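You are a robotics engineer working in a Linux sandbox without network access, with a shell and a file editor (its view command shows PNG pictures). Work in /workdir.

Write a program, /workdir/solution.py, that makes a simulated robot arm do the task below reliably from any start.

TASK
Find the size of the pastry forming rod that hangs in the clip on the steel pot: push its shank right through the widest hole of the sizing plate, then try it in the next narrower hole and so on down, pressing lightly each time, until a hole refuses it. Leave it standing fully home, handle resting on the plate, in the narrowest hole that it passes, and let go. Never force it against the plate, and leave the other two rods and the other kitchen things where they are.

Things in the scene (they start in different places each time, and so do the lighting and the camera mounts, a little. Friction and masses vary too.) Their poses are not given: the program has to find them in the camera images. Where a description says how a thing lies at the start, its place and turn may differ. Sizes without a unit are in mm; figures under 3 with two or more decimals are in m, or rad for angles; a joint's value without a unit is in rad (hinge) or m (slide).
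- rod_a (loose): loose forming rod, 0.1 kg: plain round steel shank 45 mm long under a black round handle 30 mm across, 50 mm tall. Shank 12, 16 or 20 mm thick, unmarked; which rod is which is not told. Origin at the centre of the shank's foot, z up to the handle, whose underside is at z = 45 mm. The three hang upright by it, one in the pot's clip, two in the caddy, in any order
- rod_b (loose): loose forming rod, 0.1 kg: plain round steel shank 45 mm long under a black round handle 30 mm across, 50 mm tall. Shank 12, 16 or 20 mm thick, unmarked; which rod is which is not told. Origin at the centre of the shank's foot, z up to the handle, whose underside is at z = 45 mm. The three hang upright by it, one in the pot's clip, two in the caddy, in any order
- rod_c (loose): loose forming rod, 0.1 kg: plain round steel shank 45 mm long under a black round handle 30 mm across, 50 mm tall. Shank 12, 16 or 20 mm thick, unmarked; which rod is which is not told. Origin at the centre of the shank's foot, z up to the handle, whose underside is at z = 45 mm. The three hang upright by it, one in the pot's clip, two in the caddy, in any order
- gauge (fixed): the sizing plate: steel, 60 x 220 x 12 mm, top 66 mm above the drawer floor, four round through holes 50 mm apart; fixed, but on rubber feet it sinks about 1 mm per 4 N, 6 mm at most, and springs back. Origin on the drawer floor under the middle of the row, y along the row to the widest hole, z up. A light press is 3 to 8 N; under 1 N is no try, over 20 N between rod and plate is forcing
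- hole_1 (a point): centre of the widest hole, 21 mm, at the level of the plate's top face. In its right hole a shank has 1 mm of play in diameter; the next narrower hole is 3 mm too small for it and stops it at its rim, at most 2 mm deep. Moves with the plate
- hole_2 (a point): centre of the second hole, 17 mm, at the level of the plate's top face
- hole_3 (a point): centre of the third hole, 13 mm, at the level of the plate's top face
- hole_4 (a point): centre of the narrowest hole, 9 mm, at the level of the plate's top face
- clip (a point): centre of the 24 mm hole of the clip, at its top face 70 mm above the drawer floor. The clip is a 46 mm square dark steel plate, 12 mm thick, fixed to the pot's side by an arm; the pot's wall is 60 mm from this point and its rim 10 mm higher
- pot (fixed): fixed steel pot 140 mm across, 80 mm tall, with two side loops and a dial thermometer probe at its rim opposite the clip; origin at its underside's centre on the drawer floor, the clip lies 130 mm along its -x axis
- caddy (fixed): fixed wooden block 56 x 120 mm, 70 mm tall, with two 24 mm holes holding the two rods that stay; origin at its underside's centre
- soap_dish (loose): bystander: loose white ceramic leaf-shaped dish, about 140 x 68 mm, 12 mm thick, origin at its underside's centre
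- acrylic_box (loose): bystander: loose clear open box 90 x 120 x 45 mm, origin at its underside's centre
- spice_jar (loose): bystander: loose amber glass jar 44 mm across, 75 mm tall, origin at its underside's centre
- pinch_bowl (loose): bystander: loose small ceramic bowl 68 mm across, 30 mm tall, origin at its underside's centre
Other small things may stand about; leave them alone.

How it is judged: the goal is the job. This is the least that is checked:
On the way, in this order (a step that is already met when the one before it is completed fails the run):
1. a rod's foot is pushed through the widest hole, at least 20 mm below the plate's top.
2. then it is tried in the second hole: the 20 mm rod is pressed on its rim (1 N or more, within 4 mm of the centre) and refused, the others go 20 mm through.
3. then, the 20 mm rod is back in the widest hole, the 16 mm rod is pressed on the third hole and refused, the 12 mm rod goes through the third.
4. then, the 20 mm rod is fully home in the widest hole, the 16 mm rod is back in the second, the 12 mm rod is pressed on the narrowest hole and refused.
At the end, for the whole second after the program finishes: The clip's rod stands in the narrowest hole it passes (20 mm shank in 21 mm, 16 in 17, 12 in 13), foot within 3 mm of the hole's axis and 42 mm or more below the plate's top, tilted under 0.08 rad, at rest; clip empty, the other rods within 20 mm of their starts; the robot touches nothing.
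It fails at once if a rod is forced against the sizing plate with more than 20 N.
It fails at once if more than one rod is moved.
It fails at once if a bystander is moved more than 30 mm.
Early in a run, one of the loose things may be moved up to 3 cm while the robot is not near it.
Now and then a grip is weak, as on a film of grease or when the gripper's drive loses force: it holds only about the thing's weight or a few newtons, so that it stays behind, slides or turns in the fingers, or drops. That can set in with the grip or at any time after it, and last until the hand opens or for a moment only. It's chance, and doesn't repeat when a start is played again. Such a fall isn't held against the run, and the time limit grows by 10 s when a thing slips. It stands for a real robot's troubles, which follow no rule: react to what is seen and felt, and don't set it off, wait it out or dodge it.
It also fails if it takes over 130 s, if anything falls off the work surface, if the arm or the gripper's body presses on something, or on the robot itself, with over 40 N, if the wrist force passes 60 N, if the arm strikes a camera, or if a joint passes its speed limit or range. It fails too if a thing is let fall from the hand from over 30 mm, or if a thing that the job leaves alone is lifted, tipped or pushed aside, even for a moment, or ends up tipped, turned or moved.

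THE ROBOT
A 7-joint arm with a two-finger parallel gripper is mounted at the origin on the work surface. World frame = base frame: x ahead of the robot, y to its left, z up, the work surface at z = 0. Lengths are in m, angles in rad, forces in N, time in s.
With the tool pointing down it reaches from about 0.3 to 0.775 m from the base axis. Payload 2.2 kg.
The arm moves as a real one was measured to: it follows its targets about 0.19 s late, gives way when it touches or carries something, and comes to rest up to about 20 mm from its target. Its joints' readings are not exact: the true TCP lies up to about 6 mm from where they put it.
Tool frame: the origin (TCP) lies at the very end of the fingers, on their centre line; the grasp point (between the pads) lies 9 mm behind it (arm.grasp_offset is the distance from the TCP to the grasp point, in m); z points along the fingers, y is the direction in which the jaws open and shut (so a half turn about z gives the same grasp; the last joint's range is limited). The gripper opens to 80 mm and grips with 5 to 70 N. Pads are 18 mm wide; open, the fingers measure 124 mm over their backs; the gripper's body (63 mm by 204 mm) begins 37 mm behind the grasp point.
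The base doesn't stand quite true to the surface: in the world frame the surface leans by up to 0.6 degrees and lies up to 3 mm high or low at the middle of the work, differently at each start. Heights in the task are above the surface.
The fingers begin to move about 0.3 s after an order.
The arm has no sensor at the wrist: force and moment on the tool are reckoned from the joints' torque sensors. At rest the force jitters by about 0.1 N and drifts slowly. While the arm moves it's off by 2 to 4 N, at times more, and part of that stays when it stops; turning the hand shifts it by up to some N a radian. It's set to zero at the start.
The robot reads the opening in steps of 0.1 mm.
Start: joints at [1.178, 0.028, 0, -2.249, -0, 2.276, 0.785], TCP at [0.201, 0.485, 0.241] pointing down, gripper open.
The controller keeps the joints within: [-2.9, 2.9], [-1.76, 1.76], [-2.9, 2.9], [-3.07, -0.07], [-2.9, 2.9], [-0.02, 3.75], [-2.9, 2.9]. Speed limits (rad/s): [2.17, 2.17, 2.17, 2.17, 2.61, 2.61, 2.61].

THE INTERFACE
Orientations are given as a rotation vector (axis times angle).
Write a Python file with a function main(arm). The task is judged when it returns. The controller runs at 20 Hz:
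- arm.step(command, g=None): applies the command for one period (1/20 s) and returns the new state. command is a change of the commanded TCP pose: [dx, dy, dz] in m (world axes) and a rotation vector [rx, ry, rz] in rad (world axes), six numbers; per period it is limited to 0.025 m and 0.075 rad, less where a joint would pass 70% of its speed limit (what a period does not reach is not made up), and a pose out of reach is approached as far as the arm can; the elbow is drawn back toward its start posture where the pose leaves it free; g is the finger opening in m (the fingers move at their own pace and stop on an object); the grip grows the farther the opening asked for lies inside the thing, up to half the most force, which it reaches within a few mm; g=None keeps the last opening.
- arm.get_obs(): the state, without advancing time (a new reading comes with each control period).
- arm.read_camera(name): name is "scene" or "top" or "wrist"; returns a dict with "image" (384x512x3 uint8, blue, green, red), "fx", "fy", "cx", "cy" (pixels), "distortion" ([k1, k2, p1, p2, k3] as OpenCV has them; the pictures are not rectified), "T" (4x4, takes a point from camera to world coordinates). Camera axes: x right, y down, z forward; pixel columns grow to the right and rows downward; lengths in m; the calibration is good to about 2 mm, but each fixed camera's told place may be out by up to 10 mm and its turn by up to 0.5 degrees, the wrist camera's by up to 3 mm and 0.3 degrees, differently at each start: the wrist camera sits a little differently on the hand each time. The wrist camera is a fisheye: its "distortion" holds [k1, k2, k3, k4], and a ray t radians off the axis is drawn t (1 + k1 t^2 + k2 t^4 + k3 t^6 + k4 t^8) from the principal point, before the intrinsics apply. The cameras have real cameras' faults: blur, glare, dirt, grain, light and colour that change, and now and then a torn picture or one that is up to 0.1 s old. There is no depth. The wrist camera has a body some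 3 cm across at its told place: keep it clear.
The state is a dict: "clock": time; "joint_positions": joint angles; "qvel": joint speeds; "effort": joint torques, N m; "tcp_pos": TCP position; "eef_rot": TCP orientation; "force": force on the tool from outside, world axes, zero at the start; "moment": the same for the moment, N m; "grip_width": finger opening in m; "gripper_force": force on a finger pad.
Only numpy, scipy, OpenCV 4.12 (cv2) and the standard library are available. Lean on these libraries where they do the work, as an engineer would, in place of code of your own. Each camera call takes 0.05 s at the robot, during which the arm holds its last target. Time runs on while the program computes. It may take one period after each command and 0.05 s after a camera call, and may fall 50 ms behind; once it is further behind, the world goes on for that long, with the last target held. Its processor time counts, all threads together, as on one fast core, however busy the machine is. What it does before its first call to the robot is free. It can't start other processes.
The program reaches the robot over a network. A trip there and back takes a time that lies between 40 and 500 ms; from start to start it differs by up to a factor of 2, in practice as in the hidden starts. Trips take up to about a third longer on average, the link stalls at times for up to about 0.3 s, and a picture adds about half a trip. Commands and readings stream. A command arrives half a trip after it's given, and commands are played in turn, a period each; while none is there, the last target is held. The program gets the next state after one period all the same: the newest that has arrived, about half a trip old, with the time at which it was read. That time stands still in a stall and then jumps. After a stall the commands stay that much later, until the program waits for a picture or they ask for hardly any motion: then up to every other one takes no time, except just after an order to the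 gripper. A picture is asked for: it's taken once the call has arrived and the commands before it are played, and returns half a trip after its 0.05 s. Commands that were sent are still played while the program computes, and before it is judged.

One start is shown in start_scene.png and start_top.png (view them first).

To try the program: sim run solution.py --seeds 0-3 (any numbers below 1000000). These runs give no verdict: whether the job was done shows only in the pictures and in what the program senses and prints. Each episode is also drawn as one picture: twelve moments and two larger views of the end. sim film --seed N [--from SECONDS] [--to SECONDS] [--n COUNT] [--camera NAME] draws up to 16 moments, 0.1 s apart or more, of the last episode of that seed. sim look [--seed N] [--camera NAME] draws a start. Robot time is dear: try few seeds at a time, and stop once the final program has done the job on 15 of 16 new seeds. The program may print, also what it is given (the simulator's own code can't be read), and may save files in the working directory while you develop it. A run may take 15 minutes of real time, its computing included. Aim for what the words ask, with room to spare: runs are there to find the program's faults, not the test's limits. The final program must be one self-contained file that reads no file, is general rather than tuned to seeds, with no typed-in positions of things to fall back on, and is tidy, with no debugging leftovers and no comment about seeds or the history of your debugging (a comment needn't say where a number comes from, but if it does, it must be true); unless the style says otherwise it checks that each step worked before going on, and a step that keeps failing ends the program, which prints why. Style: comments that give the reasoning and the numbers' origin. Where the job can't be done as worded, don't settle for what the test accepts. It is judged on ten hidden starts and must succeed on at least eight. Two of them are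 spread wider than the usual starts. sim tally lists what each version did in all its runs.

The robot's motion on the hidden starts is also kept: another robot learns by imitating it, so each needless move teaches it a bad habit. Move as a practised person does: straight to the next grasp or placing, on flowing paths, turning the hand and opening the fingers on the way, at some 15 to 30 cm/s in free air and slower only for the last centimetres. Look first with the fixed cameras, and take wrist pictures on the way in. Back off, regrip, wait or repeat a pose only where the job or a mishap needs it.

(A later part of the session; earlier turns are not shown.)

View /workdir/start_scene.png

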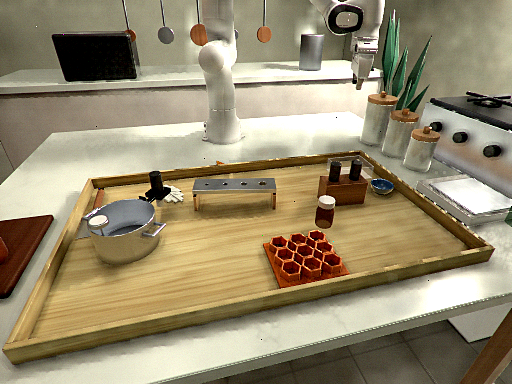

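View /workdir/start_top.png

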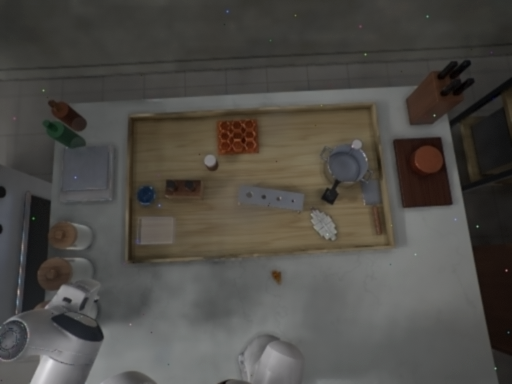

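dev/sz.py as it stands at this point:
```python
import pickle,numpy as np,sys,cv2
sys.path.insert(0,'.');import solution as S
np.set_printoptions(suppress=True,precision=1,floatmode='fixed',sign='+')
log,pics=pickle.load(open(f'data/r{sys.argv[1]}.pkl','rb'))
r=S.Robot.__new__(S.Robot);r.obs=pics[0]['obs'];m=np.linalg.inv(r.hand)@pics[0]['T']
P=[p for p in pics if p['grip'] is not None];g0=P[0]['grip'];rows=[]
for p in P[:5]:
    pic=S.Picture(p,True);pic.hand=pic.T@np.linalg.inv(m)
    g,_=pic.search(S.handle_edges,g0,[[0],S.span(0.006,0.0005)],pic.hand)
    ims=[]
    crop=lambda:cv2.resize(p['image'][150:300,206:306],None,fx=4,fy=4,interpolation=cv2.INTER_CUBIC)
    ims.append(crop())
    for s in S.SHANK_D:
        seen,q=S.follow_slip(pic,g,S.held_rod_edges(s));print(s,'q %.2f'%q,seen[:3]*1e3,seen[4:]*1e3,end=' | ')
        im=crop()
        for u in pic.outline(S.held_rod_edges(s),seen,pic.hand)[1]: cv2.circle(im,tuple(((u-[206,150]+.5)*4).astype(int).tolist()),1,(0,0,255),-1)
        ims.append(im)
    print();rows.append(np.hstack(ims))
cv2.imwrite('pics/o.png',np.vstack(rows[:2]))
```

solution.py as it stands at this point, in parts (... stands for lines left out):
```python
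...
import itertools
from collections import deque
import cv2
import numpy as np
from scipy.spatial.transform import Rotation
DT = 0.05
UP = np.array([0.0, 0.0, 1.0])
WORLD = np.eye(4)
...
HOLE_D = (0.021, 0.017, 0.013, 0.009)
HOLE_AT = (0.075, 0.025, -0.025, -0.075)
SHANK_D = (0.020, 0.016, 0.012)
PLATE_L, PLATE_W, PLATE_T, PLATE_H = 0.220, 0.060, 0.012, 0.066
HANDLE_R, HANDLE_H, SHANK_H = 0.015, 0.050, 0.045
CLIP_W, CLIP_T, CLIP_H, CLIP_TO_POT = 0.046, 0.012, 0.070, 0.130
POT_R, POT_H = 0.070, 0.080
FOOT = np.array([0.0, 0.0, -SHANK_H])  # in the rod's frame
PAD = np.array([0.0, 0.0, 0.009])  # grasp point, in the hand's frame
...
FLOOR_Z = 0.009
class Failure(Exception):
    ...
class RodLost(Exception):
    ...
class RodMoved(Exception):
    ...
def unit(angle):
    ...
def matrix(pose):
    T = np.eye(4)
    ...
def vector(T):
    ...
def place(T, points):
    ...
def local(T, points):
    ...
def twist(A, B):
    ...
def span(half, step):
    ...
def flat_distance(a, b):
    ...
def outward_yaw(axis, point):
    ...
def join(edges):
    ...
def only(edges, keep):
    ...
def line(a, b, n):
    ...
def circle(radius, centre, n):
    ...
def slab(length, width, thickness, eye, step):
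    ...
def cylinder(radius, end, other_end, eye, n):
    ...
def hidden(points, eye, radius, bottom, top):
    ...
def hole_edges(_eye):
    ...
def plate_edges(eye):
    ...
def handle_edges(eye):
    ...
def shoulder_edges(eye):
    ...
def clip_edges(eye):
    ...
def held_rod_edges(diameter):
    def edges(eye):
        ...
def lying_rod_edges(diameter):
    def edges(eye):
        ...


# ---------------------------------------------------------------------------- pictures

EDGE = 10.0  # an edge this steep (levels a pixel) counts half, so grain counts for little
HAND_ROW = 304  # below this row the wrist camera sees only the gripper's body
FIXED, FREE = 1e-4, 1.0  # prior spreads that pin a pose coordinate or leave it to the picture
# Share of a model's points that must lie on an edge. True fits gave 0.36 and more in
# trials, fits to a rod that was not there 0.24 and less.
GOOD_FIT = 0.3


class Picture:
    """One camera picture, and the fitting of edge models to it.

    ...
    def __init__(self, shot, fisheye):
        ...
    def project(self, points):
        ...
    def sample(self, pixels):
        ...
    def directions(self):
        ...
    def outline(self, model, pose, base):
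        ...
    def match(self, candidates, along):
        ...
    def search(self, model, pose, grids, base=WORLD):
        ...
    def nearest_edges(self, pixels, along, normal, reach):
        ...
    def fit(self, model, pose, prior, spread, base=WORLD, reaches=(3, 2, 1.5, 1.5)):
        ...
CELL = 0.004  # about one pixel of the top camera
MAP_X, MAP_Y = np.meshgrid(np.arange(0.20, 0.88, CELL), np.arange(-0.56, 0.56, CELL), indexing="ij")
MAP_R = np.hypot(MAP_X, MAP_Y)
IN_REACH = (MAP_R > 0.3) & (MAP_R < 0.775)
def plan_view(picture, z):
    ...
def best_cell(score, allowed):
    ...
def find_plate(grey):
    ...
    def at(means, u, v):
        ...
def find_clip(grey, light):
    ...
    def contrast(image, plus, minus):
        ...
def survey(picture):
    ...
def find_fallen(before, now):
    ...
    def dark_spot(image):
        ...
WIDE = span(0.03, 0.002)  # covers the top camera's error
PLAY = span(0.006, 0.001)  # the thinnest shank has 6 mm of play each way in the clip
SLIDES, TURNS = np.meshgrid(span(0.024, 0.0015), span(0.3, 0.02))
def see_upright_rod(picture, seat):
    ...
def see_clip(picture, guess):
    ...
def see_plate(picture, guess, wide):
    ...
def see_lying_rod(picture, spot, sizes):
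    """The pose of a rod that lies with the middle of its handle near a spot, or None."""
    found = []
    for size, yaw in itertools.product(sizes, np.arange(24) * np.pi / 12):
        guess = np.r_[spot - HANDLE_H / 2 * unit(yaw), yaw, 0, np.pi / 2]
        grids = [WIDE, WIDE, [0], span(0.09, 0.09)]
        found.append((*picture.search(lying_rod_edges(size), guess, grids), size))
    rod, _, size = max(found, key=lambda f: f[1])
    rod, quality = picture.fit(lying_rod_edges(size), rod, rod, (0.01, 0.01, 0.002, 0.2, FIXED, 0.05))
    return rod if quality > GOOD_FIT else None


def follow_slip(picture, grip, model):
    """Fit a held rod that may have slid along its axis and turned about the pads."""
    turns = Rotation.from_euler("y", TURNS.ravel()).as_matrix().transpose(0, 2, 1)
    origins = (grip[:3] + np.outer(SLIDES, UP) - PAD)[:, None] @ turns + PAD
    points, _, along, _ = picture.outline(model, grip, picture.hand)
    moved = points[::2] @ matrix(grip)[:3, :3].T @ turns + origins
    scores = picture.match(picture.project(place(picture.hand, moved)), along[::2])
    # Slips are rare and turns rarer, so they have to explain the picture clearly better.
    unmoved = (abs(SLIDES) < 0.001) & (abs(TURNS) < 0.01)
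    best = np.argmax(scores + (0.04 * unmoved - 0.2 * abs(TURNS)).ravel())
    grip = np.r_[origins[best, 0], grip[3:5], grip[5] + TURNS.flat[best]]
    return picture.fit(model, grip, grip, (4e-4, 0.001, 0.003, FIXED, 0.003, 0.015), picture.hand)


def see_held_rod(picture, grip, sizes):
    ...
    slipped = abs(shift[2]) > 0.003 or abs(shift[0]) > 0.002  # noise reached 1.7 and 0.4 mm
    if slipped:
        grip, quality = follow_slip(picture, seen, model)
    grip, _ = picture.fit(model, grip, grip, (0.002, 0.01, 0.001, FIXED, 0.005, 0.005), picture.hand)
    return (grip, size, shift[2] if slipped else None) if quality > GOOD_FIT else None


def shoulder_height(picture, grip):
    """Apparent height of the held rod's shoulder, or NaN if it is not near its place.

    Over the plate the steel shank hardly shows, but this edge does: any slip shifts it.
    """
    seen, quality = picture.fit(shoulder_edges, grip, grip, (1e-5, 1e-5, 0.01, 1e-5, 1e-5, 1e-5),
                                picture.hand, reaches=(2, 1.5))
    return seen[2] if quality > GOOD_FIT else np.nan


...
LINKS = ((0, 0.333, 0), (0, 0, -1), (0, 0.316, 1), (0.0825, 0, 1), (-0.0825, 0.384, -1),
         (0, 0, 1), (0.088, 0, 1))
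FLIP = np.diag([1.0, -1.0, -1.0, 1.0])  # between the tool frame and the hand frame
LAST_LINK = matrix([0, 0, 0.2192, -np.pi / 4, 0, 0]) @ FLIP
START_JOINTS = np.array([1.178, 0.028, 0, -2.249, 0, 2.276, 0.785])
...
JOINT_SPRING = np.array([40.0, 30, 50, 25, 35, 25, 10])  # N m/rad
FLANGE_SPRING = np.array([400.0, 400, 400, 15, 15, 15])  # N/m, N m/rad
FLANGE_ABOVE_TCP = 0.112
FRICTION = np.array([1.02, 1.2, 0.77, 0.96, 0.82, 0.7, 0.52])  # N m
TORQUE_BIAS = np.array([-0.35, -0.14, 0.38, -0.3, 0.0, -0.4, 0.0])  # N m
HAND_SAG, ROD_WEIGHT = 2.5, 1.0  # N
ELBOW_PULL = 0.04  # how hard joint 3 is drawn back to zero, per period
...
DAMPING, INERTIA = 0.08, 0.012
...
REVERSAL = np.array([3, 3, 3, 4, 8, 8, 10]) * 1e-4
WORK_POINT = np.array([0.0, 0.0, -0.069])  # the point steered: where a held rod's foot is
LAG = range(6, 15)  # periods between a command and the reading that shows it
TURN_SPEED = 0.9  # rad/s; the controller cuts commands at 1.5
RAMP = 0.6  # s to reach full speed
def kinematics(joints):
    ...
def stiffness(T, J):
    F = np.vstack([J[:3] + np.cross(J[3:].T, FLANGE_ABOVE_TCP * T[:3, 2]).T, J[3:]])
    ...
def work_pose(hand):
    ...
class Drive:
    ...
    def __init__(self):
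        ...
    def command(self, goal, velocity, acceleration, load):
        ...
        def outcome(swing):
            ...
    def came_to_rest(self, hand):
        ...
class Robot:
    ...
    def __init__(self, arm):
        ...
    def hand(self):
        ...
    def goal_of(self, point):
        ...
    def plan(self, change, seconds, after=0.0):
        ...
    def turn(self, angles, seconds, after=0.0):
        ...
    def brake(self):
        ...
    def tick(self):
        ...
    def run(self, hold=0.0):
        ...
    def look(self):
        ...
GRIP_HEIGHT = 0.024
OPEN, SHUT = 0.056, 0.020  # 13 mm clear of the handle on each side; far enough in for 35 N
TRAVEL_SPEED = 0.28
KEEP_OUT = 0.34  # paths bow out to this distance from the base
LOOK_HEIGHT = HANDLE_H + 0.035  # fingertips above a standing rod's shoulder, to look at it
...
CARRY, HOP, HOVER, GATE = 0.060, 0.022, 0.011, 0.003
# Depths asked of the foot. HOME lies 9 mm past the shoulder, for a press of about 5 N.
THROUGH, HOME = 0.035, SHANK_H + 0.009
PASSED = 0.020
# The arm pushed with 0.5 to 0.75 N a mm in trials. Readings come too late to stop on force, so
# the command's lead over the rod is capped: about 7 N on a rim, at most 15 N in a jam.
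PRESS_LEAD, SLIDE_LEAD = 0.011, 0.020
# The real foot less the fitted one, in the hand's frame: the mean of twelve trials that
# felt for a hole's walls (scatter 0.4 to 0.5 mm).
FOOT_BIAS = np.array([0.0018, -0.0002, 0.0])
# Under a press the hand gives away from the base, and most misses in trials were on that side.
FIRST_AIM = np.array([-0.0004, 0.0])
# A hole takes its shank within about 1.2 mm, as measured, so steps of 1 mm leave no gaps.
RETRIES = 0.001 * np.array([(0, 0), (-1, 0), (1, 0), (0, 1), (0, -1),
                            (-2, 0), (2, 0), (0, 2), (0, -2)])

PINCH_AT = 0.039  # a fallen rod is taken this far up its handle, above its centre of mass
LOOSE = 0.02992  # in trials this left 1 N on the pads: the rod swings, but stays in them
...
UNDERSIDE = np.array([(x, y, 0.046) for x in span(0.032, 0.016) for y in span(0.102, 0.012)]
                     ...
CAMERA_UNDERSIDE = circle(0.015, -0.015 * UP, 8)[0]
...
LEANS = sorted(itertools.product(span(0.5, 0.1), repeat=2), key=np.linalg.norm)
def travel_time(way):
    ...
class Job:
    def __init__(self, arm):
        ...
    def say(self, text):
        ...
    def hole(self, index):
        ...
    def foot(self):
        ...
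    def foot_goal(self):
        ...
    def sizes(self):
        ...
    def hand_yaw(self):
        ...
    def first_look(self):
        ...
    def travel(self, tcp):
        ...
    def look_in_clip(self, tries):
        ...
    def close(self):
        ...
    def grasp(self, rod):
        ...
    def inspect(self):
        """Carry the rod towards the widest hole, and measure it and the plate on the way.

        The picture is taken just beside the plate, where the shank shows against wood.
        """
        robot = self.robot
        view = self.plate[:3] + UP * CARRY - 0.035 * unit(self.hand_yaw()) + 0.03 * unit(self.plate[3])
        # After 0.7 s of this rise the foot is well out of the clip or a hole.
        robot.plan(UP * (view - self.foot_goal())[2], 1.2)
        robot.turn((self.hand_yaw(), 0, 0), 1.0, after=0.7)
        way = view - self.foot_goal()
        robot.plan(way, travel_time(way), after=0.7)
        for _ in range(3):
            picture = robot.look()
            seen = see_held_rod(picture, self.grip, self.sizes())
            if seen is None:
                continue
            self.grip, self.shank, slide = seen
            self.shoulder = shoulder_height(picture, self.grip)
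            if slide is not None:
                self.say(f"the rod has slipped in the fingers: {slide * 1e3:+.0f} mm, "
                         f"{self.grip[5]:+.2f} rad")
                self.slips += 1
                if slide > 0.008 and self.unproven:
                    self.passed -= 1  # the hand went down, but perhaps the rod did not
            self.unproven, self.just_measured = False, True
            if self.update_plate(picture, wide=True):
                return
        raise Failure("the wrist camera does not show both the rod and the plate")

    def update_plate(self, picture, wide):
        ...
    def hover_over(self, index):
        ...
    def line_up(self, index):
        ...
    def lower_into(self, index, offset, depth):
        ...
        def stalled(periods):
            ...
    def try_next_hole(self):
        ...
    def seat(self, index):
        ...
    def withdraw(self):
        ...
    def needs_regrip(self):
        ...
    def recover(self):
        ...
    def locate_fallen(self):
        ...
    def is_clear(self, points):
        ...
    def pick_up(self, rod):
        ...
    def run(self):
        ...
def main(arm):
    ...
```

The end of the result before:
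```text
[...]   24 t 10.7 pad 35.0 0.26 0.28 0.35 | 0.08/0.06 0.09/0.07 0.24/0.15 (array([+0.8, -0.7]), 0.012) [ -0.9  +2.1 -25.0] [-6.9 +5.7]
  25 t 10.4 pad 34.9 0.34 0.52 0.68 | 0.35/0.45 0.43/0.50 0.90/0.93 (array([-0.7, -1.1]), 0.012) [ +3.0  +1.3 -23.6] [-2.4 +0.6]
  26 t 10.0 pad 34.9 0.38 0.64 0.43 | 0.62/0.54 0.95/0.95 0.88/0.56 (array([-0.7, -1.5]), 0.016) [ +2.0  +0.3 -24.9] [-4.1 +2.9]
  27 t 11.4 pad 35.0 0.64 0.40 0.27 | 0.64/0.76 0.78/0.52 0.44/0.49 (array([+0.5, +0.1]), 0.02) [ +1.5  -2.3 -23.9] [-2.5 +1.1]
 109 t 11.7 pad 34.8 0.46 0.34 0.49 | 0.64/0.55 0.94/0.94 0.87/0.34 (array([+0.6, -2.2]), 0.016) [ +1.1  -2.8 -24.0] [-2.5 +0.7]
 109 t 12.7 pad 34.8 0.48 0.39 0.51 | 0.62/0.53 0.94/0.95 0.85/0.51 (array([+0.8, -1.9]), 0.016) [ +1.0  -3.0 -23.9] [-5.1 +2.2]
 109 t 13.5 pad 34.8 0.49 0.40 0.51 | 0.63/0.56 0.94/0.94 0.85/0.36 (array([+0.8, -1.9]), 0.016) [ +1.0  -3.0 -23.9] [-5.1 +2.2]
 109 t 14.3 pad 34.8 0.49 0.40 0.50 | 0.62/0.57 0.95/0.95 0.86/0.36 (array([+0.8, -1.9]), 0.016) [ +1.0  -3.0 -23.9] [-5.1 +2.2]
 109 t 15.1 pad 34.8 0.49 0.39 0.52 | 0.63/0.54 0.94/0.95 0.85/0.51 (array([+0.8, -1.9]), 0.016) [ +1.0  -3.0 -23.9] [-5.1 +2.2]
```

```bash
cd /workdir && ls dev; cat dev/ev.py; python3 - <<'E'
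import pickle
for n in ('p5','r13','r16','r10'):
    log,pics=pickle.load(open(f'data/{n}.pkl','rb'));print(n,[k for k in pics[0]],[(p['name'],round(p['obs']['clock'],1),round(p['obs']['tcp_pos'][2],3),p.get('grip') is not None) for p in pics])
E
python3 dev/sz.py 24 >/dev/null
```

View /workdir/pics/o.png

```text
a1.py
a2.py
a3.py
a4.py
a5.py
a6.py
a7.py
cap.py
cap2.py
clr.py
coarse.py
core.py
ev.py
exp1.py
exp2.py
exp3.py
fit.py
fit2.py
fit3.py
go.sh
inj.json
inj.py
kin.py
land.py
ov.py
ov2.py
p1.py
piv.py
plot.py
probe.py
s1.py
short.py
sp.py
sz.py
sz2.py
t1.py
t2.py
t3.py
t4.py
tr.py
view.py
vis.py
w.py
wrap.py
import pickle,sys,numpy as np,cv2
sys.path.insert(0,'.')
import solution as S
from ov import mount,crop
np.set_printoptions(precision=2,suppress=True,linewidth=190)
GT={1:(-1.77,.81,48.2-1.2),2:(-2.42,.13,47.6-1.2),3:(-2.49,.03,47.2-1),4:(-1.72,.16,46.7-1),5:(-1.41,.08,45.8-1.3),6:(-1.86,-.45,47.3-1.6),7:(-1.52,.75,46.2-1.4),8:(-1.63,.83,47.7-1.3),9:(-1.92,.48,48-1.4),10:(-2.33,-1.11,np.nan),11:(-1.58,.19,45.7-1.4),12:(-1.38,.38,46.1-.7)}
D={}
for n in GT:
    log,pics=pickle.load(open(f'data/p{n}.pkl','rb'));M=mount(log,pics);W=[p for p in pics if p['name']=='wrist']
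    def P(c):p=S.Picture(c,True);p.hand=c['T']@np.linalg.inv(M);return p
    D[n]=dict(sv=P(W[2]),hv=P(W[-2]),g0=W[2]['grip'],g=W[-1]['grip'],pl=W[-1]['plate'],pl0=W[-2]['plate'],d=W[-1]['shank'],pl_sv=W[3]['plate'],c=W)
def err(n,g,pl):
    d=D[n];i=S.SHANK_D.index(d['d']);h=lambda p:S.place(S.matrix(p),np.array([S.HOLE_AT[i],0,0]));f=lambda g:S.place(S.matrix(g),S.FOOT)
    return np.array([GT[n][0],GT[n][1],45-GT[n][2]])+1e3*((h(d['pl'])-h(pl))@d['hv'].hand[:3,:3]+f(g)-f(d['g']))
def foot(d,pic,g):
    pic.rod=None;return pic.fit(lambda e:S.shank_edges(e,d['d']),g,g,(.003,.003,1e-5,1e-5,1e-5,1e-5),pic.hand,(2,1.5,1.5))[0]
def plate(d,g,model,sig,first=True):
    pic=d['hv'];pic.rod,pic.shank=pic.hand@S.matrix(g),d['d']
    p=pic.fit(S.plate_edges,d['pl0'],d['pl0'],(1,1,.01,1,.005,.005),reaches=(4,3,2))[0]
    pr=p.copy();pr[4:]=0
    return pic.fit(model,p,pr,sig)[0]
def far(eye):
    s=S.slab(S.PLATE_L,S.PLATE_W,S.PLATE_T,eye,.004);return S.join([S.only(s,s[0][:,2]==0),S.hole_edges(eye)])
if __name__=='__main__':
  G={'as run':lambda d:d['g'],'survey foot':lambda d:foot(d,d['sv'],d['g']),'hover foot':lambda d:foot(d,d['hv'],d['g'])}
  PL={'as run':lambda d,g:d['pl'],'holes':lambda d,g:plate(d,g,S.hole_edges,(.01,.01,.01,.03,.002,.002)),'all':lambda d,g:plate(d,g,S.plate_edges,(.01,.01,.01,.03,.002,.002)),'far':lambda d,g:plate(d,g,far,(.01,.01,.01,.03,.002,.002)),'far tilt':lambda d,g:plate(d,g,far,(.01,.01,.01,.03,.006,.006))}
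  for a,fg in G.items():
    for b,fp in PL.items():
        E=np.array([err(n,g:=fg(D[n]),fp(D[n],g)) for n in D]);print(f'{a:12}{b:9}',np.nanmean(E,0),np.nanstd(E,0),'x',E[:,0],'y',E[:,1])
p5 ['image', 'fx', 'fy', 'cx', 'cy', 'distortion', 'T', 'name', 'obs', 'i', 'plate', 'clip', 'grip', 'shank'] [('wrist', 0.5, np.float64(0.239), False), ('top', 1.2, np.float64(0.239), False), ('wrist', 5.6, np.float64(0.163), False), ('wrist', 11.6, np.float64(0.187), True), ('wrist', 13.8, np.float64(0.151), True), ('wrist', 26.6, np.float64(0.095), True)]
r13 ['image', 'fx', 'fy', 'cx', 'cy', 'distortion', 'T', 'name', 'obs', 'i', 'plate', 'clip', 'grip', 'shank'] [('wrist', 0.3, np.float64(0.239), False), ('top', 0.8, np.float64(0.239), False), ('wrist', 5.0, np.float64(0.163), False), ('wrist', 10.2, np.float64(0.186), True), ('wrist', 12.2, np.float64(0.153), True), ('wrist', 17.5, np.float64(0.155), True), ('wrist', 22.9, np.float64(0.154), True), ('wrist', 27.4, np.float64(0.153), True), ('wrist', 33.7, np.float64(0.152), True), ('wrist', 38.8, np.float64(0.15), True), ('wrist', 41.1, np.float64(0.142), True), ('wrist', 48.8, np.float64(0.16), True)]
r16 ['image', 'fx', 'fy', 'cx', 'cy', 'distortion', 'T', 'name', 'obs', 'i', 'plate', 'clip', 'grip', 'shank'] [('wrist', 0.4, np.float64(0.239), False), ('top', 0.8, np.float64(0.239), False), ('wrist', 5.6, np.float64(0.163), False), ('wrist', 11.2, np.float64(0.186), True), ('wrist', 13.2, np.float64(0.155), True), ('wrist', 18.6, np.float64(0.158), True), ('wrist', 22.8, np.float64(0.156), True), ('wrist', 28.9, np.float64(0.164), True)]
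r10 ['image', 'fx', 'fy', 'cx', 'cy', 'distortion', 'T', 'name', 'obs', 'i', 'plate', 'clip', 'grip', 'shank'] [('wrist', 0.5, np.float64(0.239), False), ('top', 1.2, np.float64(0.239), False), ('wrist', 6.2, np.float64(0.163), False), ('wrist', 12.2, np.float64(0.187), True), ('wrist', 14.5, np.float64(0.152), True), ('wrist', 28.4, np.float64(0.099), True)]
```

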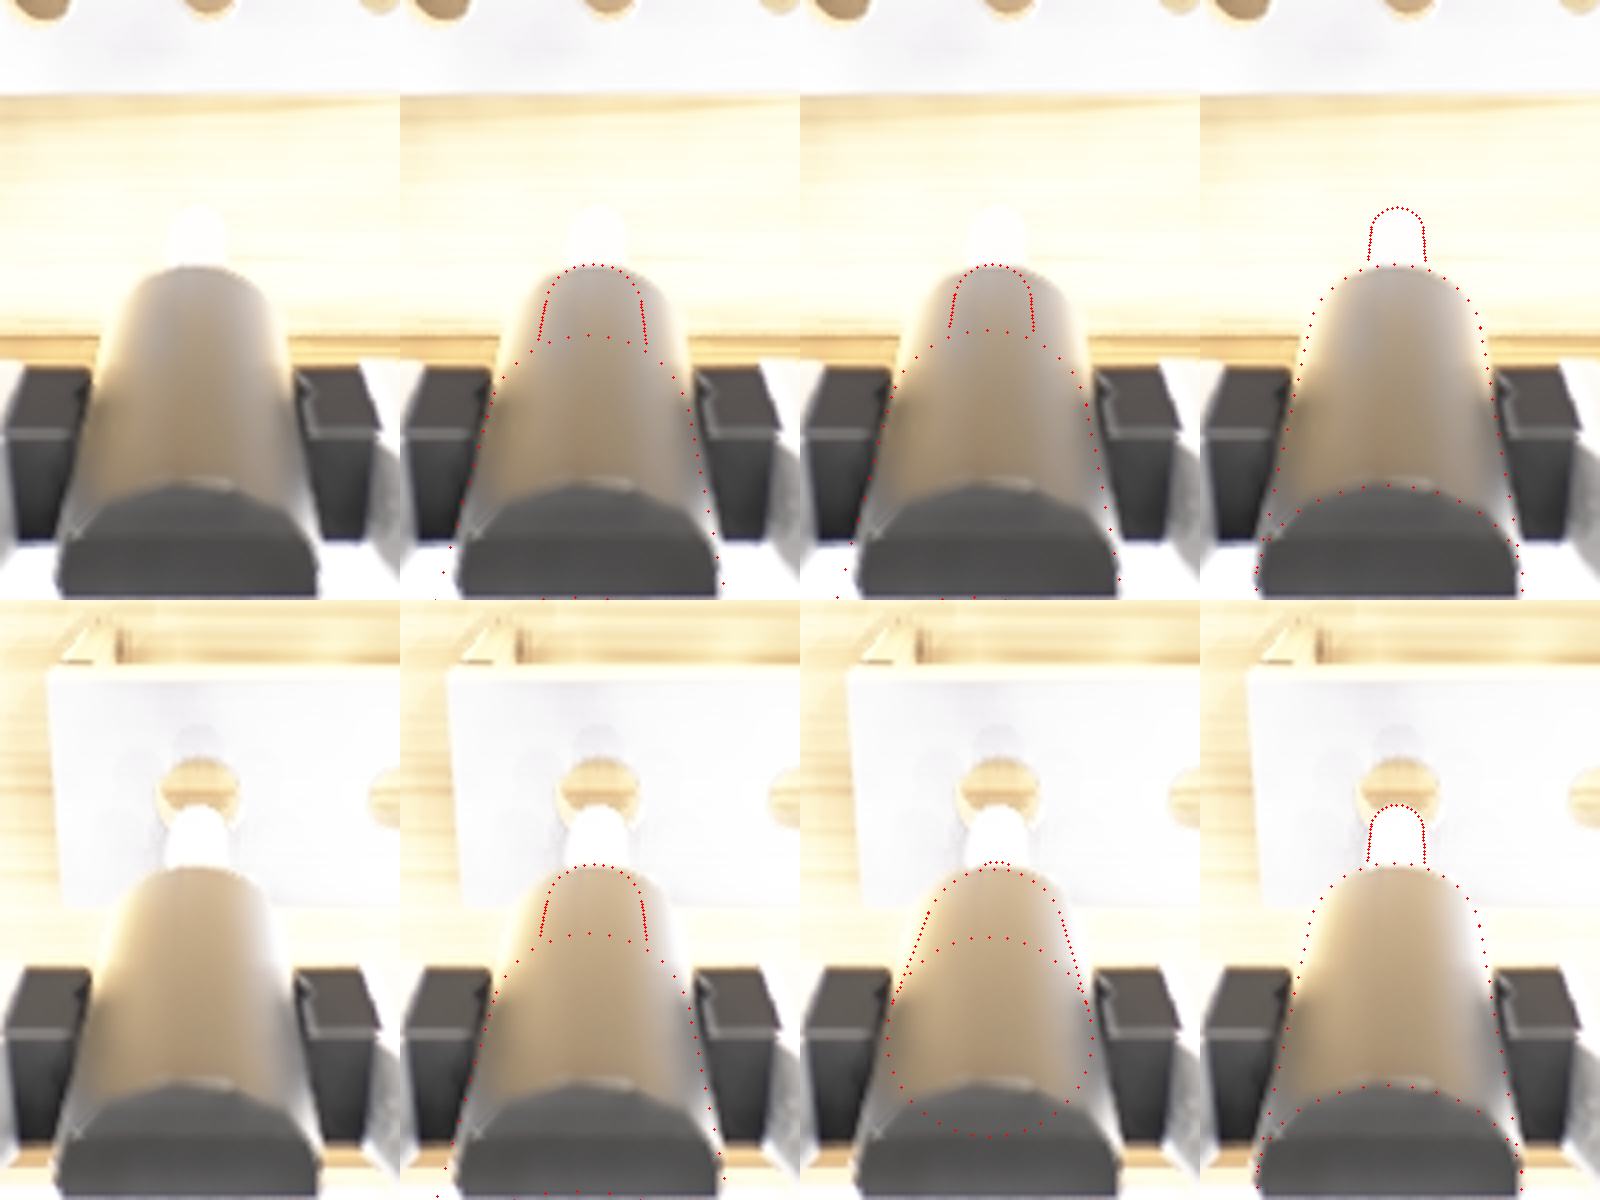

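```bash
cd /workdir && cp solution.py dev/old.py && python3 - <<'E'
s=open('solution.py').read()
old=s[s.index("def follow_slip("):s.index("def shoulder_height(")]
new='''def likeliest_slip(picture, grip, model):
    """The best of the poses that a held rod takes by sliding and by turning about the pads."""
    turns = Rotation.from_euler("y", TURNS.ravel()).as_matrix().transpose(0, 2, 1)
    origins = (grip[:3] + np.outer(SLIDES, UP) - PAD)[:, None] @ turns + PAD
    points, _, along, _ = picture.outline(model, grip, picture.hand)
    moved = points[::2] @ matrix(grip)[:3, :3].T @ turns + origins
    scores = picture.match(picture.project(place(picture.hand, moved)), along[::2])
    best = np.argmax(scores - 0.2 * abs(TURNS).ravel())  # a turn is rarer than a slide
    return np.r_[origins[best, 0], grip[3:5], grip[5] + TURNS.flat[best]]


def fit_in_hand(picture, grip, model):
    """Fit a held rod. It can sit canted between the pads, by 0.03 rad in trials."""
    cants = [[0], span(0.0015, 0.0005), [0], [0], span(0.035, 0.005)]
    grip, _ = picture.search(model, grip, cants, picture.hand)
    return picture.fit(model, grip, grip, (4e-4, 0.001, 0.003, FIXED, 0.01, 0.015), picture.hand)


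def see_held_rod(picture, grip, sizes):
    """The rod's pose in the hand, its shank size, and how far up it slid (None: no slip).

    The picture tells little about distance, so that stays close to what the grasp gave.
    Returns None if the rod does not show.
    """
    grip, _ = picture.search(handle_edges, grip, [[0], span(0.006, 0.0005)], picture.hand)
    fits = []
    for size in sizes:
        model = held_rod_edges(size)
        # Slips are rare, so one has to explain the picture clearly better.
        for start, handicap in ((grip, 0), (likeliest_slip(picture, grip, model), 0.06)):
            seen, quality = fit_in_hand(picture, start, model)
            fits.append((quality - handicap, seen, size, model))
    quality, seen, size, model = max(fits, key=lambda f: f[0])
    if quality < 0.25:  # glare that whited out the shank left 0.35 in trials
        return None
    shift = place(matrix(seen), FOOT) - place(matrix(grip), FOOT)
    slipped = abs(shift[2]) > 0.003 or abs(shift[0]) > 0.002  # noise reached 1.7 and 0.4 mm
    if slipped:
        grip, _ = fit_in_hand(picture, likeliest_slip(picture, seen, model), model)
    else:
        grip[[1, 4]] = seen[[1, 4]]
    grip, _ = picture.fit(model, grip, grip, (0.002, 0.01, 0.001, FIXED, 0.01, 0.005), picture.hand)
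    return grip, size, shift[2] if slipped else None


'''
open('solution.py','w').write(s.replace(old,new))
E
cat > dev/sz3.py <<'E'
import pickle,numpy as np,sys,glob,re,time
sys.path.insert(0,'.');import solution as S, old as O
np.set_printoptions(suppress=True,precision=1,floatmode='fixed',sign='+',linewidth=200)
GT={1:(-1.77,.81),2:(-2.42,.13),3:(-2.49,.03),4:(-1.72,.16),5:(-1.41,.08),6:(-1.86,-.45),7:(-1.52,.75),8:(-1.63,.83),9:(-1.92,.48),10:(-2.33,-1.11),11:(-1.58,.19),12:(-1.38,.38)}
foot=lambda g:S.place(S.matrix(g),S.FOOT)*1e3
E=[]
fi=S.fit_in_hand
for name in [f'p{i}' for i in GT]+[f'r{i}' for i in (*range(13,21),*range(23,28),109)]:
    log,pics=pickle.load(open(f'data/{name}.pkl','rb'))
    W=[p for p in pics if p['name']=='wrist']
    r=S.Robot.__new__(S.Robot);r.obs=W[0]['obs'];m=np.linalg.inv(r.hand)@W[0]['T']
    n=0
    for p in W:
      if p['grip'] is None or not .028<p['obs']['grip_width']<0.031 or p['obs']['tcp_pos'][2]<0.175: continue
      n+=1
      if name=='r109' and n>1: break
      pic=S.Picture(p,True);pic.hand=pic.T@np.linalg.inv(m)
      a=O.see_held_rod(pic,p['grip'].copy(),S.SHANK_D);Q=[]
      def spy(*x): y=fi(*x);Q.append(y[1]);return y
      S.fit_in_hand=spy
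      t=time.time();b=S.see_held_rod(pic,p['grip'].copy(),S.SHANK_D);t=time.time()-t
      print('%4s'%name,a and (a[1],a[2] and round(a[2]*1e3)),b and (b[1],b[2] and round(b[2]*1e3)),'dfoot',a and b and foot(b[0])-foot(a[0]),'roll,pitch',b[0][4:]*1e3,'q',(np.array(Q[:6])*100).astype(int),'%.2fs'%t)
      if name[0]=='p' and n==1: E.append([np.array(GT[int(name[1:])])+(foot(x[0])-foot(W[-1]['grip']))[:2] for x in (a,b)])
E=np.array(E);np.set_printoptions(precision=2);print(E.mean(0),E.std(0));print(E[:,:,1].T)
E
python3 dev/sz3.py
```

```text
  p1 (0.012, None) (0.012, None) dfoot [+0.5 -0.2 +1.1] roll,pitch [-14.5  +0.6] q [+27 +29 +36 +40 +50 +51] 0.31s
  p2 (0.012, None) (0.012, None) dfoot [-0.0 -0.1 -0.1] roll,pitch [-9.9 -1.3] q [+23 +23 +41 +44 +63 +65] 0.32s
  p3 (0.02, None) (0.02, None) dfoot [-0.2 -0.3 -0.1] roll,pitch [-9.1 +1.3] q [+48 +56 +42 +43 +29 +27] 0.30s
  p4 (0.012, None) (0.012, None) dfoot [+0.2 -0.2 +0.2] roll,pitch [-11.8  -2.6] q [+29 +30 +42 +45 +63 +63] 0.23s
  p5 (0.016, None) (0.016, None) dfoot [+0.1 -0.1 +0.2] roll,pitch [-11.3  +0.5] q [+50 +46 +67 +67 +44 +37] 0.22s
  p6 (0.02, None) (0.02, None) dfoot [+0.0 -0.2 -0.1] roll,pitch [-10.6  +0.2] q [+63 +63 +39 +36 +31 +20] 0.55s
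  p7 (0.02, None) (0.02, None) dfoot [-0.1 -1.7 -0.2] roll,pitch [-17.9  -0.6] q [+47 +44 +42 +42 +38 +34] 0.34s
  p8 (0.02, None) (0.02, None) dfoot [+0.0 -0.5 -0.0] roll,pitch [-18.1  +2.1] q [+54 +59 +40 +33 +34 +30] 0.50s
  p9 (0.016, None) (0.016, None) dfoot [-0.0 -0.4 +0.0] roll,pitch [-23.0  +2.8] q [+44 +45 +70 +70 +51 +50] 0.31s
 p10 (0.016, None) (0.016, None) dfoot [+0.0 -0.3 +0.1] roll,pitch [-10.4  -1.8] q [+36 +30 +60 +49 +51 +49] 0.21s
 p11 (0.012, None) (0.012, None) dfoot [-0.3 -0.4 -0.6] roll,pitch [-19.2  -2.8] q [+33 +21 +48 +47 +74 +73] 0.42s
 p12 (0.02, None) (0.02, None) dfoot [-0.2 -0.4 -0.0] roll,pitch [-17.9  -0.1] q [+69 +72 +38 +38 +46 +41] 0.69s
 r13 (0.016, None) (0.016, None) dfoot [+0.0 -0.1 +0.1] roll,pitch [-6.4 -0.4] q [+57 +45 +70 +70 +50 +48] 0.28s
 r14 (0.02, None) (0.02, None) dfoot [+0.3 -0.3 +0.9] roll,pitch [-23.8  +4.0] q [+68 +65 +41 +47 +39 +30] 0.38s
 r15 (0.016, None) (0.016, None) dfoot [+0.0 -0.1 +0.1] roll,pitch [-8.5 +0.4] q [+45 +52 +70 +70 +48 +48] 0.60s
 r16 (0.02, None) (0.02, None) dfoot [+0.4 -0.3 +1.0] roll,pitch [-20.7  +2.3] q [+73 +71 +44 +40 +38 +25] 0.34s
 r17 (0.02, None) (0.02, None) dfoot [+0.1 -0.1 +0.1] roll,pitch [-12.5  -0.0] q [+65 +65 +48 +48 +31 +32] 0.41s
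 r18 (0.016, None) (0.016, None) dfoot [+0.0 -0.2 +0.1] roll,pitch [-13.5  -1.4] q [+44 +36 +74 +75 +43 +41] 0.59s
 r19 (0.016, -7) (0.016, -7) dfoot [-0.0 +0.0 -0.0] roll,pitch [ +0.3 +14.5] q [+27 +37 +58 +71 +39 +48] 0.34s
 r19 (0.016, None) (0.016, None) dfoot [+0.0 +0.0 +0.0] roll,pitch [+2.0 -3.5] q [+37 +42 +67 +69 +33 +37] 0.43s
 r20 (0.016, -4) (0.016, -4) dfoot [-0.5 -0.1 +0.1] roll,pitch [  +1.0 +328.0] q [+14 +54 +12 +56 +15 +56] 0.31s
 r20 (0.016, None) (0.016, None) dfoot [+0.1 -0.1 +0.1] roll,pitch [+7.3 +9.0] q [+42 +42 +60 +61 +43 +42] 0.46s
 r20 (0.016, None) (0.016, None) dfoot [+0.0 -0.3 -0.0] roll,pitch [+4.3 +3.2] q [+46 +54 +59 +59 +46 +42] 0.33s
 r20 (0.016, 9) (0.016, 9) dfoot [-0.1 -0.1 -0.2] roll,pitch [ +2.9 +33.7] q [+29 +49 +34 +65 +29 +42] 0.47s
 r23 (0.02, None) (0.02, None) dfoot [-0.1 +0.3 -0.3] roll,pitch [+10.3  -1.1] q [+63 +64 +46 +42 +34 +23] 0.31s
 r24 (0.012, None) (0.016, None) dfoot [-0.4 -2.8 -0.4] roll,pitch [-34.0  +4.9] q [+29 +25 +32 +26 +25 +34] 0.40s
 r25 (0.012, None) (0.012, None) dfoot [+0.3 -0.3 +0.8] roll,pitch [-19.5  +2.6] q [+40 +29 +50 +50 +78 +78] 0.41s
 r26 (0.016, None) (0.016, None) dfoot [+0.1 -0.3 +0.2] roll,pitch [-20.8  +2.9] q [+45 +38 +74 +76 +51 +51] 0.36s
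 r27 (0.02, None) (0.02, None) dfoot [-0.0 -0.1 -0.0] roll,pitch [-4.4 -0.6] q [+63 +61 +38 +48 +29 +31] 0.50s
r109 (0.012, 0) (0.016, None) dfoot [-1.7 -1.7 +0.1] roll,pitch [-31.2  -0.5] q [+48 +48 +74 +74 +45 +42] 0.30s
[[-1.80 +0.20]
 [-1.81 -0.20]] [[+0.31 +0.51]
 [+0.37 +0.54]]
[[+0.83 +0.16 +0.27 +0.14 +0.08 -0.47 +0.59 +0.78 +0.51 -1.10 +0.22 +0.38]
 [+0.59 +0.01 -0.02 -0.10 -0.04 -0.64 -1.12 +0.30 +0.15 -1.37 -0.20 -0.00]]
```

```bash
cd /workdir && python3 - <<'E'
s=open('solution.py').read()
old=s[s.index("    cants = [[0]"):s.index("def see_held_rod(")]
s=s.replace(old,'''    return picture.fit(model, grip, grip, (4e-4, 0.001, 0.003, FIXED, 0.02, 0.015), picture.hand)


''')
open('solution.py','w').write(s)
E
python3 dev/sz3.py
```

```text
  p1 (0.012, None) (0.012, None) dfoot [+0.4 -0.2 +0.9] roll,pitch [-12.9  +0.2] q [+27 +32 +37 +41 +49 +52] 0.24s
  p2 (0.012, None) (0.012, None) dfoot [-0.0 -0.2 -0.1] roll,pitch [-9.9 -1.4] q [+33 +26 +41 +44 +59 +64] 0.25s
  p3 (0.02, None) (0.02, None) dfoot [-0.3 -0.4 -0.1] roll,pitch [-10.3  +1.5] q [+54 +53 +45 +43 +41 +43] 0.20s
  p4 (0.012, None) (0.012, None) dfoot [+0.2 -0.2 +0.2] roll,pitch [-11.6  -2.5] q [+40 +35 +50 +49 +61 +62] 0.24s
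  p5 (0.016, None) (0.016, None) dfoot [+0.1 -0.1 +0.2] roll,pitch [-11.3  +0.5] q [+45 +43 +67 +67 +37 +44] 0.22s
  p6 (0.02, None) (0.02, None) dfoot [+0.0 -0.2 -0.1] roll,pitch [-11.7  +0.3] q [+63 +63 +40 +37 +37 +30] 0.46s
  p7 (0.02, None) (0.02, None) dfoot [+0.1 +0.5 +0.1] roll,pitch [+8.4 -2.2] q [+51 +31 +35 +41 +35 +35] 0.33s
  p8 (0.02, None) (0.02, None) dfoot [+0.1 -0.3 +0.1] roll,pitch [-14.8  +1.8] q [+56 +56 +47 +43 +38 +31] 0.28s
  p9 (0.016, None) (0.016, None) dfoot [-0.0 -0.4 +0.0] roll,pitch [-22.9  +2.8] q [+49 +49 +70 +70 +52 +54] 0.47s
 p10 (0.016, None) (0.016, None) dfoot [-0.0 -0.4 +0.0] roll,pitch [-12.0  -1.9] q [+39 +34 +59 +60 +54 +51] 0.68s
 p11 (0.012, None) (0.012, None) dfoot [-0.3 -0.4 -0.6] roll,pitch [-18.8  -2.8] q [+37 +36 +49 +46 +73 +73] 0.41s
 p12 (0.02, None) (0.02, None) dfoot [-0.2 -0.4 +0.0] roll,pitch [-17.8  -0.0] q [+69 +73 +40 +40 +48 +40] 0.42s
 r13 (0.016, None) (0.016, None) dfoot [+0.0 -0.1 +0.1] roll,pitch [-6.2 -0.4] q [+45 +54 +69 +69 +49 +48] 0.54s
 r14 (0.02, None) (0.02, None) dfoot [+0.3 -0.3 +1.0] roll,pitch [-23.6  +3.8] q [+67 +68 +42 +39 +47 +24] 0.35s
 r15 (0.016, None) (0.016, None) dfoot [+0.0 -0.1 +0.1] roll,pitch [-8.6 +0.4] q [+46 +50 +70 +70 +45 +45] 0.29s
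 r16 (0.02, None) (0.02, None) dfoot [+0.4 -0.3 +1.0] roll,pitch [-20.2  +2.6] q [+73 +71 +41 +37 +47 +34] 0.33s
 r17 (0.02, None) (0.02, None) dfoot [+0.1 -0.1 +0.1] roll,pitch [-12.5  +0.1] q [+66 +66 +44 +44 +33 +41] 0.26s
 r18 (0.016, None) (0.016, None) dfoot [+0.0 -0.2 +0.1] roll,pitch [-13.4  -1.5] q [+50 +41 +75 +72 +43 +45] 0.27s
 r19 (0.016, -7) (0.016, -7) dfoot [-0.0 +0.0 +0.0] roll,pitch [ -0.1 +15.1] q [+33 +35 +57 +72 +38 +48] 0.32s
 r19 (0.016, None) (0.016, None) dfoot [+0.0 +0.0 +0.0] roll,pitch [+1.9 -3.5] q [+37 +42 +68 +69 +43 +34] 0.28s
 r20 (0.016, -4) (0.016, -4) dfoot [+0.3 +0.9 +0.3] roll,pitch [ +13.6 +321.9] q [+14 +46 +15 +46 +16 +45] 0.40s
 r20 (0.016, None) (0.016, None) dfoot [+0.1 -0.1 +0.1] roll,pitch [+7.1 +9.1] q [+43 +56 +59 +61 +36 +38] 0.27s
 r20 (0.016, None) (0.016, None) dfoot [+0.0 -0.3 -0.1] roll,pitch [+4.3 +3.2] q [+46 +55 +57 +57 +39 +45] 0.30s
 r20 (0.016, 9) (0.016, 9) dfoot [-0.0 -0.1 -0.2] roll,pitch [ +2.8 +33.6] q [+25 +49 +32 +65 +28 +40] 0.39s
 r23 (0.02, None) (0.02, None) dfoot [-0.2 +0.2 -0.4] roll,pitch [+9.9 -1.0] q [+64 +65 +45 +45 +43 +37] 0.30s
 r24 (0.012, None) (0.012, None) dfoot [-0.2 -1.3 -0.1] roll,pitch [-17.9  +4.8] q [+28 +26 +28 +29 +32 +34] 0.31s
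 r25 (0.012, None) (0.012, None) dfoot [+0.3 -0.3 +0.7] roll,pitch [-19.1  +2.5] q [+46 +36 +54 +54 +76 +76] 0.35s
 r26 (0.016, None) (0.016, None) dfoot [+0.1 -0.3 +0.3] roll,pitch [-20.8  +2.9] q [+45 +32 +74 +76 +44 +44] 0.30s
 r27 (0.02, None) (0.02, None) dfoot [-0.0 -0.0 -0.0] roll,pitch [-4.1 -0.6] q [+63 +62 +52 +51 +38 +28] 0.30s
r109 (0.012, 0) (0.016, None) dfoot [-1.6 -1.7 +0.1] roll,pitch [-31.0  -0.5] q [+49 +49 +74 +74 +44 +48] 0.33s
[[-1.80 +0.20]
 [-1.80 -0.02]] [[+0.31 +0.51]
 [+0.38 +0.61]]
[[+0.83 +0.16 +0.27 +0.14 +0.08 -0.47 +0.59 +0.78 +0.51 -1.10 +0.22 +0.38]
 [+0.63 +0.01 -0.09 -0.08 -0.04 -0.68 +1.08 +0.46 +0.15 -1.45 -0.18 +0.01]]
```

```bash
cd /workdir && python3 - <<'E'
s=open('solution.py').read()
s=s.replace("(scatter 0.4 to 0.5 mm)","(scatter 0.4 to 0.6 mm)").replace("np.array([0.0018, -0.0002, 0.0])","np.array([0.0018, 0.0, 0.0])")
s=s.replace("        grip[[1, 4]] = seen[[1, 4]]\n","        grip[[1, 4]] = seen[[1, 4]]  # the sideways place and the cant\n")
s=s.replace("glare that whited out the shank left 0.35 in trials","glare that whited out the shank still left 0.32 in trials")
s=s.replace('''    rod, quality = picture.fit(lying_rod_edges(size), rod, rod, (0.01, 0.01, 0.002, 0.2, FIXED, 0.05))
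''','''    rod, quality = picture.fit(lying_rod_edges(size), rod, rod,
                               (0.01, 0.01, 0.002, 0.2, FIXED, 0.05))
''')
s=s.replace('''        view = self.plate[:3] + UP * CARRY - 0.035 * unit(self.hand_yaw()) + 0.03 * unit(self.plate[3])
''','''        beside = 0.03 * unit(self.plate[3]) - 0.035 * unit(self.hand_yaw())
        view = self.plate[:3] + UP * CARRY + beside
''')
s=s.replace('''# Share of a model's points that must lie on an edge. True fits gave 0.36 and more in
# trials, fits to a rod that was not there 0.24 and less.''','''# Share of a model's points that must lie on an edge. Fits to a standing rod that was not
# there gave 0.24 and less in trials.''')
open('solution.py','w').write(s)
E
sim film --seed 104 --from 5.2 --to 11.2 --n 16 --camera wrist
```

```text
picture: /workdir/pics/part_2_104.png
```

View /workdir/pics/part_2_104.png

```bash
cd /workdir && sim run solution.py --seeds 110-115
```

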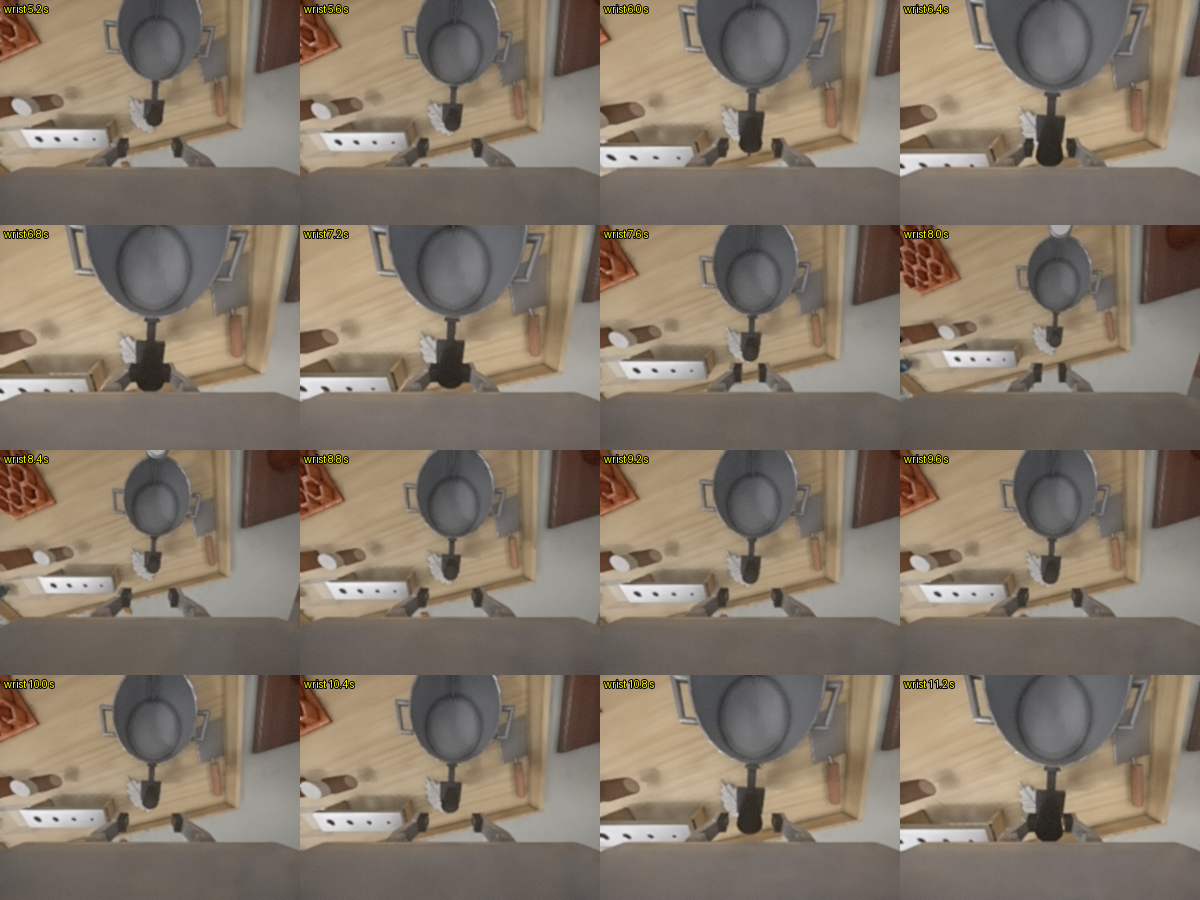

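```text
seed 110: ran (39.12 s, 0.34 s of it while the program computed)
  peaks (forces smoothed over 0.04 s; joint_speed as a share of its limit): {'wrist_N': 5.8, 'joint_speed': 0.35}
  printed:
     15.1 s  21 mm hole: 22 mm deep at 0.5 N
     20.1 s  17 mm hole: 21 mm deep at 0.7 N
     25.0 s  13 mm hole: 23 mm deep at 0.6 N
     29.2 s  9 mm hole: -0 mm deep at 4.0 N
     35.0 s  13 mm hole: 46 mm deep at 6.3 N
     37.7 s  done: the 12 mm rod stands in the 13 mm hole
seed 111: ran (50.78 s, 0.35 s of it while the program computed)
  peaks (forces smoothed over 0.04 s; joint_speed as a share of its limit): {'wrist_N': 5.12, 'joint_speed': 0.38}
  printed:
     17.8 s  21 mm hole: 23 mm deep at 0.3 N
     23.5 s  17 mm hole: 21 mm deep at 0.6 N
     29.4 s  13 mm hole: 22 mm deep at 1.8 N
     34.3 s  9 mm hole: 1 mm deep at 3.6 N
     39.6 s  13 mm hole: 2 mm deep at 3.5 N
     46.3 s  13 mm hole: 47 mm deep at 4.3 N
     49.3 s  done: the 12 mm rod stands in the 13 mm hole
seed 112: ran (35.01 s, 0.47 s of it while the program computed)
  peaks (forces smoothed over 0.04 s; joint_speed as a share of its limit): {'wrist_N': 3.94, 'joint_speed': 0.34}
  printed:
     14.7 s  21 mm hole: 25 mm deep at 1.4 N
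     19.2 s  17 mm hole: 3 mm deep at 3.7 N
     30.9 s  21 mm hole: 51 mm deep at 2.8 N
     33.6 s  done: the 20 mm rod stands in the 21 mm hole
seed 113: ran (37.97 s, 0.27 s of it while the program computed)
  peaks (forces smoothed over 0.04 s; joint_speed as a share of its limit): {'wrist_N': 5.88, 'joint_speed': 0.36}
  printed:
     14.2 s  21 mm hole: 22 mm deep at 0.7 N
     19.1 s  17 mm hole: 24 mm deep at 1.9 N
     23.9 s  13 mm hole: 24 mm deep at 0.4 N
     28.0 s  9 mm hole: 1 mm deep at 3.7 N
     33.9 s  13 mm hole: 47 mm deep at 6.1 N
     36.5 s  done: the 12 mm rod stands in the 13 mm hole
seed 114: ran (38.81 s, 0.28 s of it while the program computed)
  peaks (forces smoothed over 0.04 s; joint_speed as a share of its limit): {'wrist_N': 5.6, 'joint_speed': 0.37}
  printed:
     16.8 s  21 mm hole: 21 mm deep at -0.6 N
     22.4 s  17 mm hole: 23 mm deep at 0.3 N
     27.4 s  13 mm hole: 1 mm deep at 3.6 N
     34.4 s  17 mm hole: 48 mm deep at 4.5 N
     37.2 s  done: the 16 mm rod stands in the 17 mm hole
seed 115: ran (29.98 s, 0.27 s of it while the program computed)
  peaks (forces smoothed over 0.04 s; joint_speed as a share of its limit): {'wrist_N': 5.62, 'joint_speed': 0.37}
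  printed:
     15.2 s  21 mm hole: 21 mm deep at -0.3 N
     19.8 s  17 mm hole: 3 mm deep at 4.0 N
     25.8 s  21 mm hole: 49 mm deep at 5.7 N
     28.5 s  done: the 20 mm rod stands in the 21 mm hole
seed 110 drawn, picture: /workdir/pics/film_98_110.png
seed 111 drawn, picture: /workdir/pics/film_98_111.png
seed 112 drawn, picture: /workdir/pics/film_98_112.png
seed 113 drawn, picture: /workdir/pics/film_98_113.png
seed 114 drawn, picture: /workdir/pics/film_98_114.png
seed 115 drawn, picture: /workdir/pics/film_98_115.png
6 run
```

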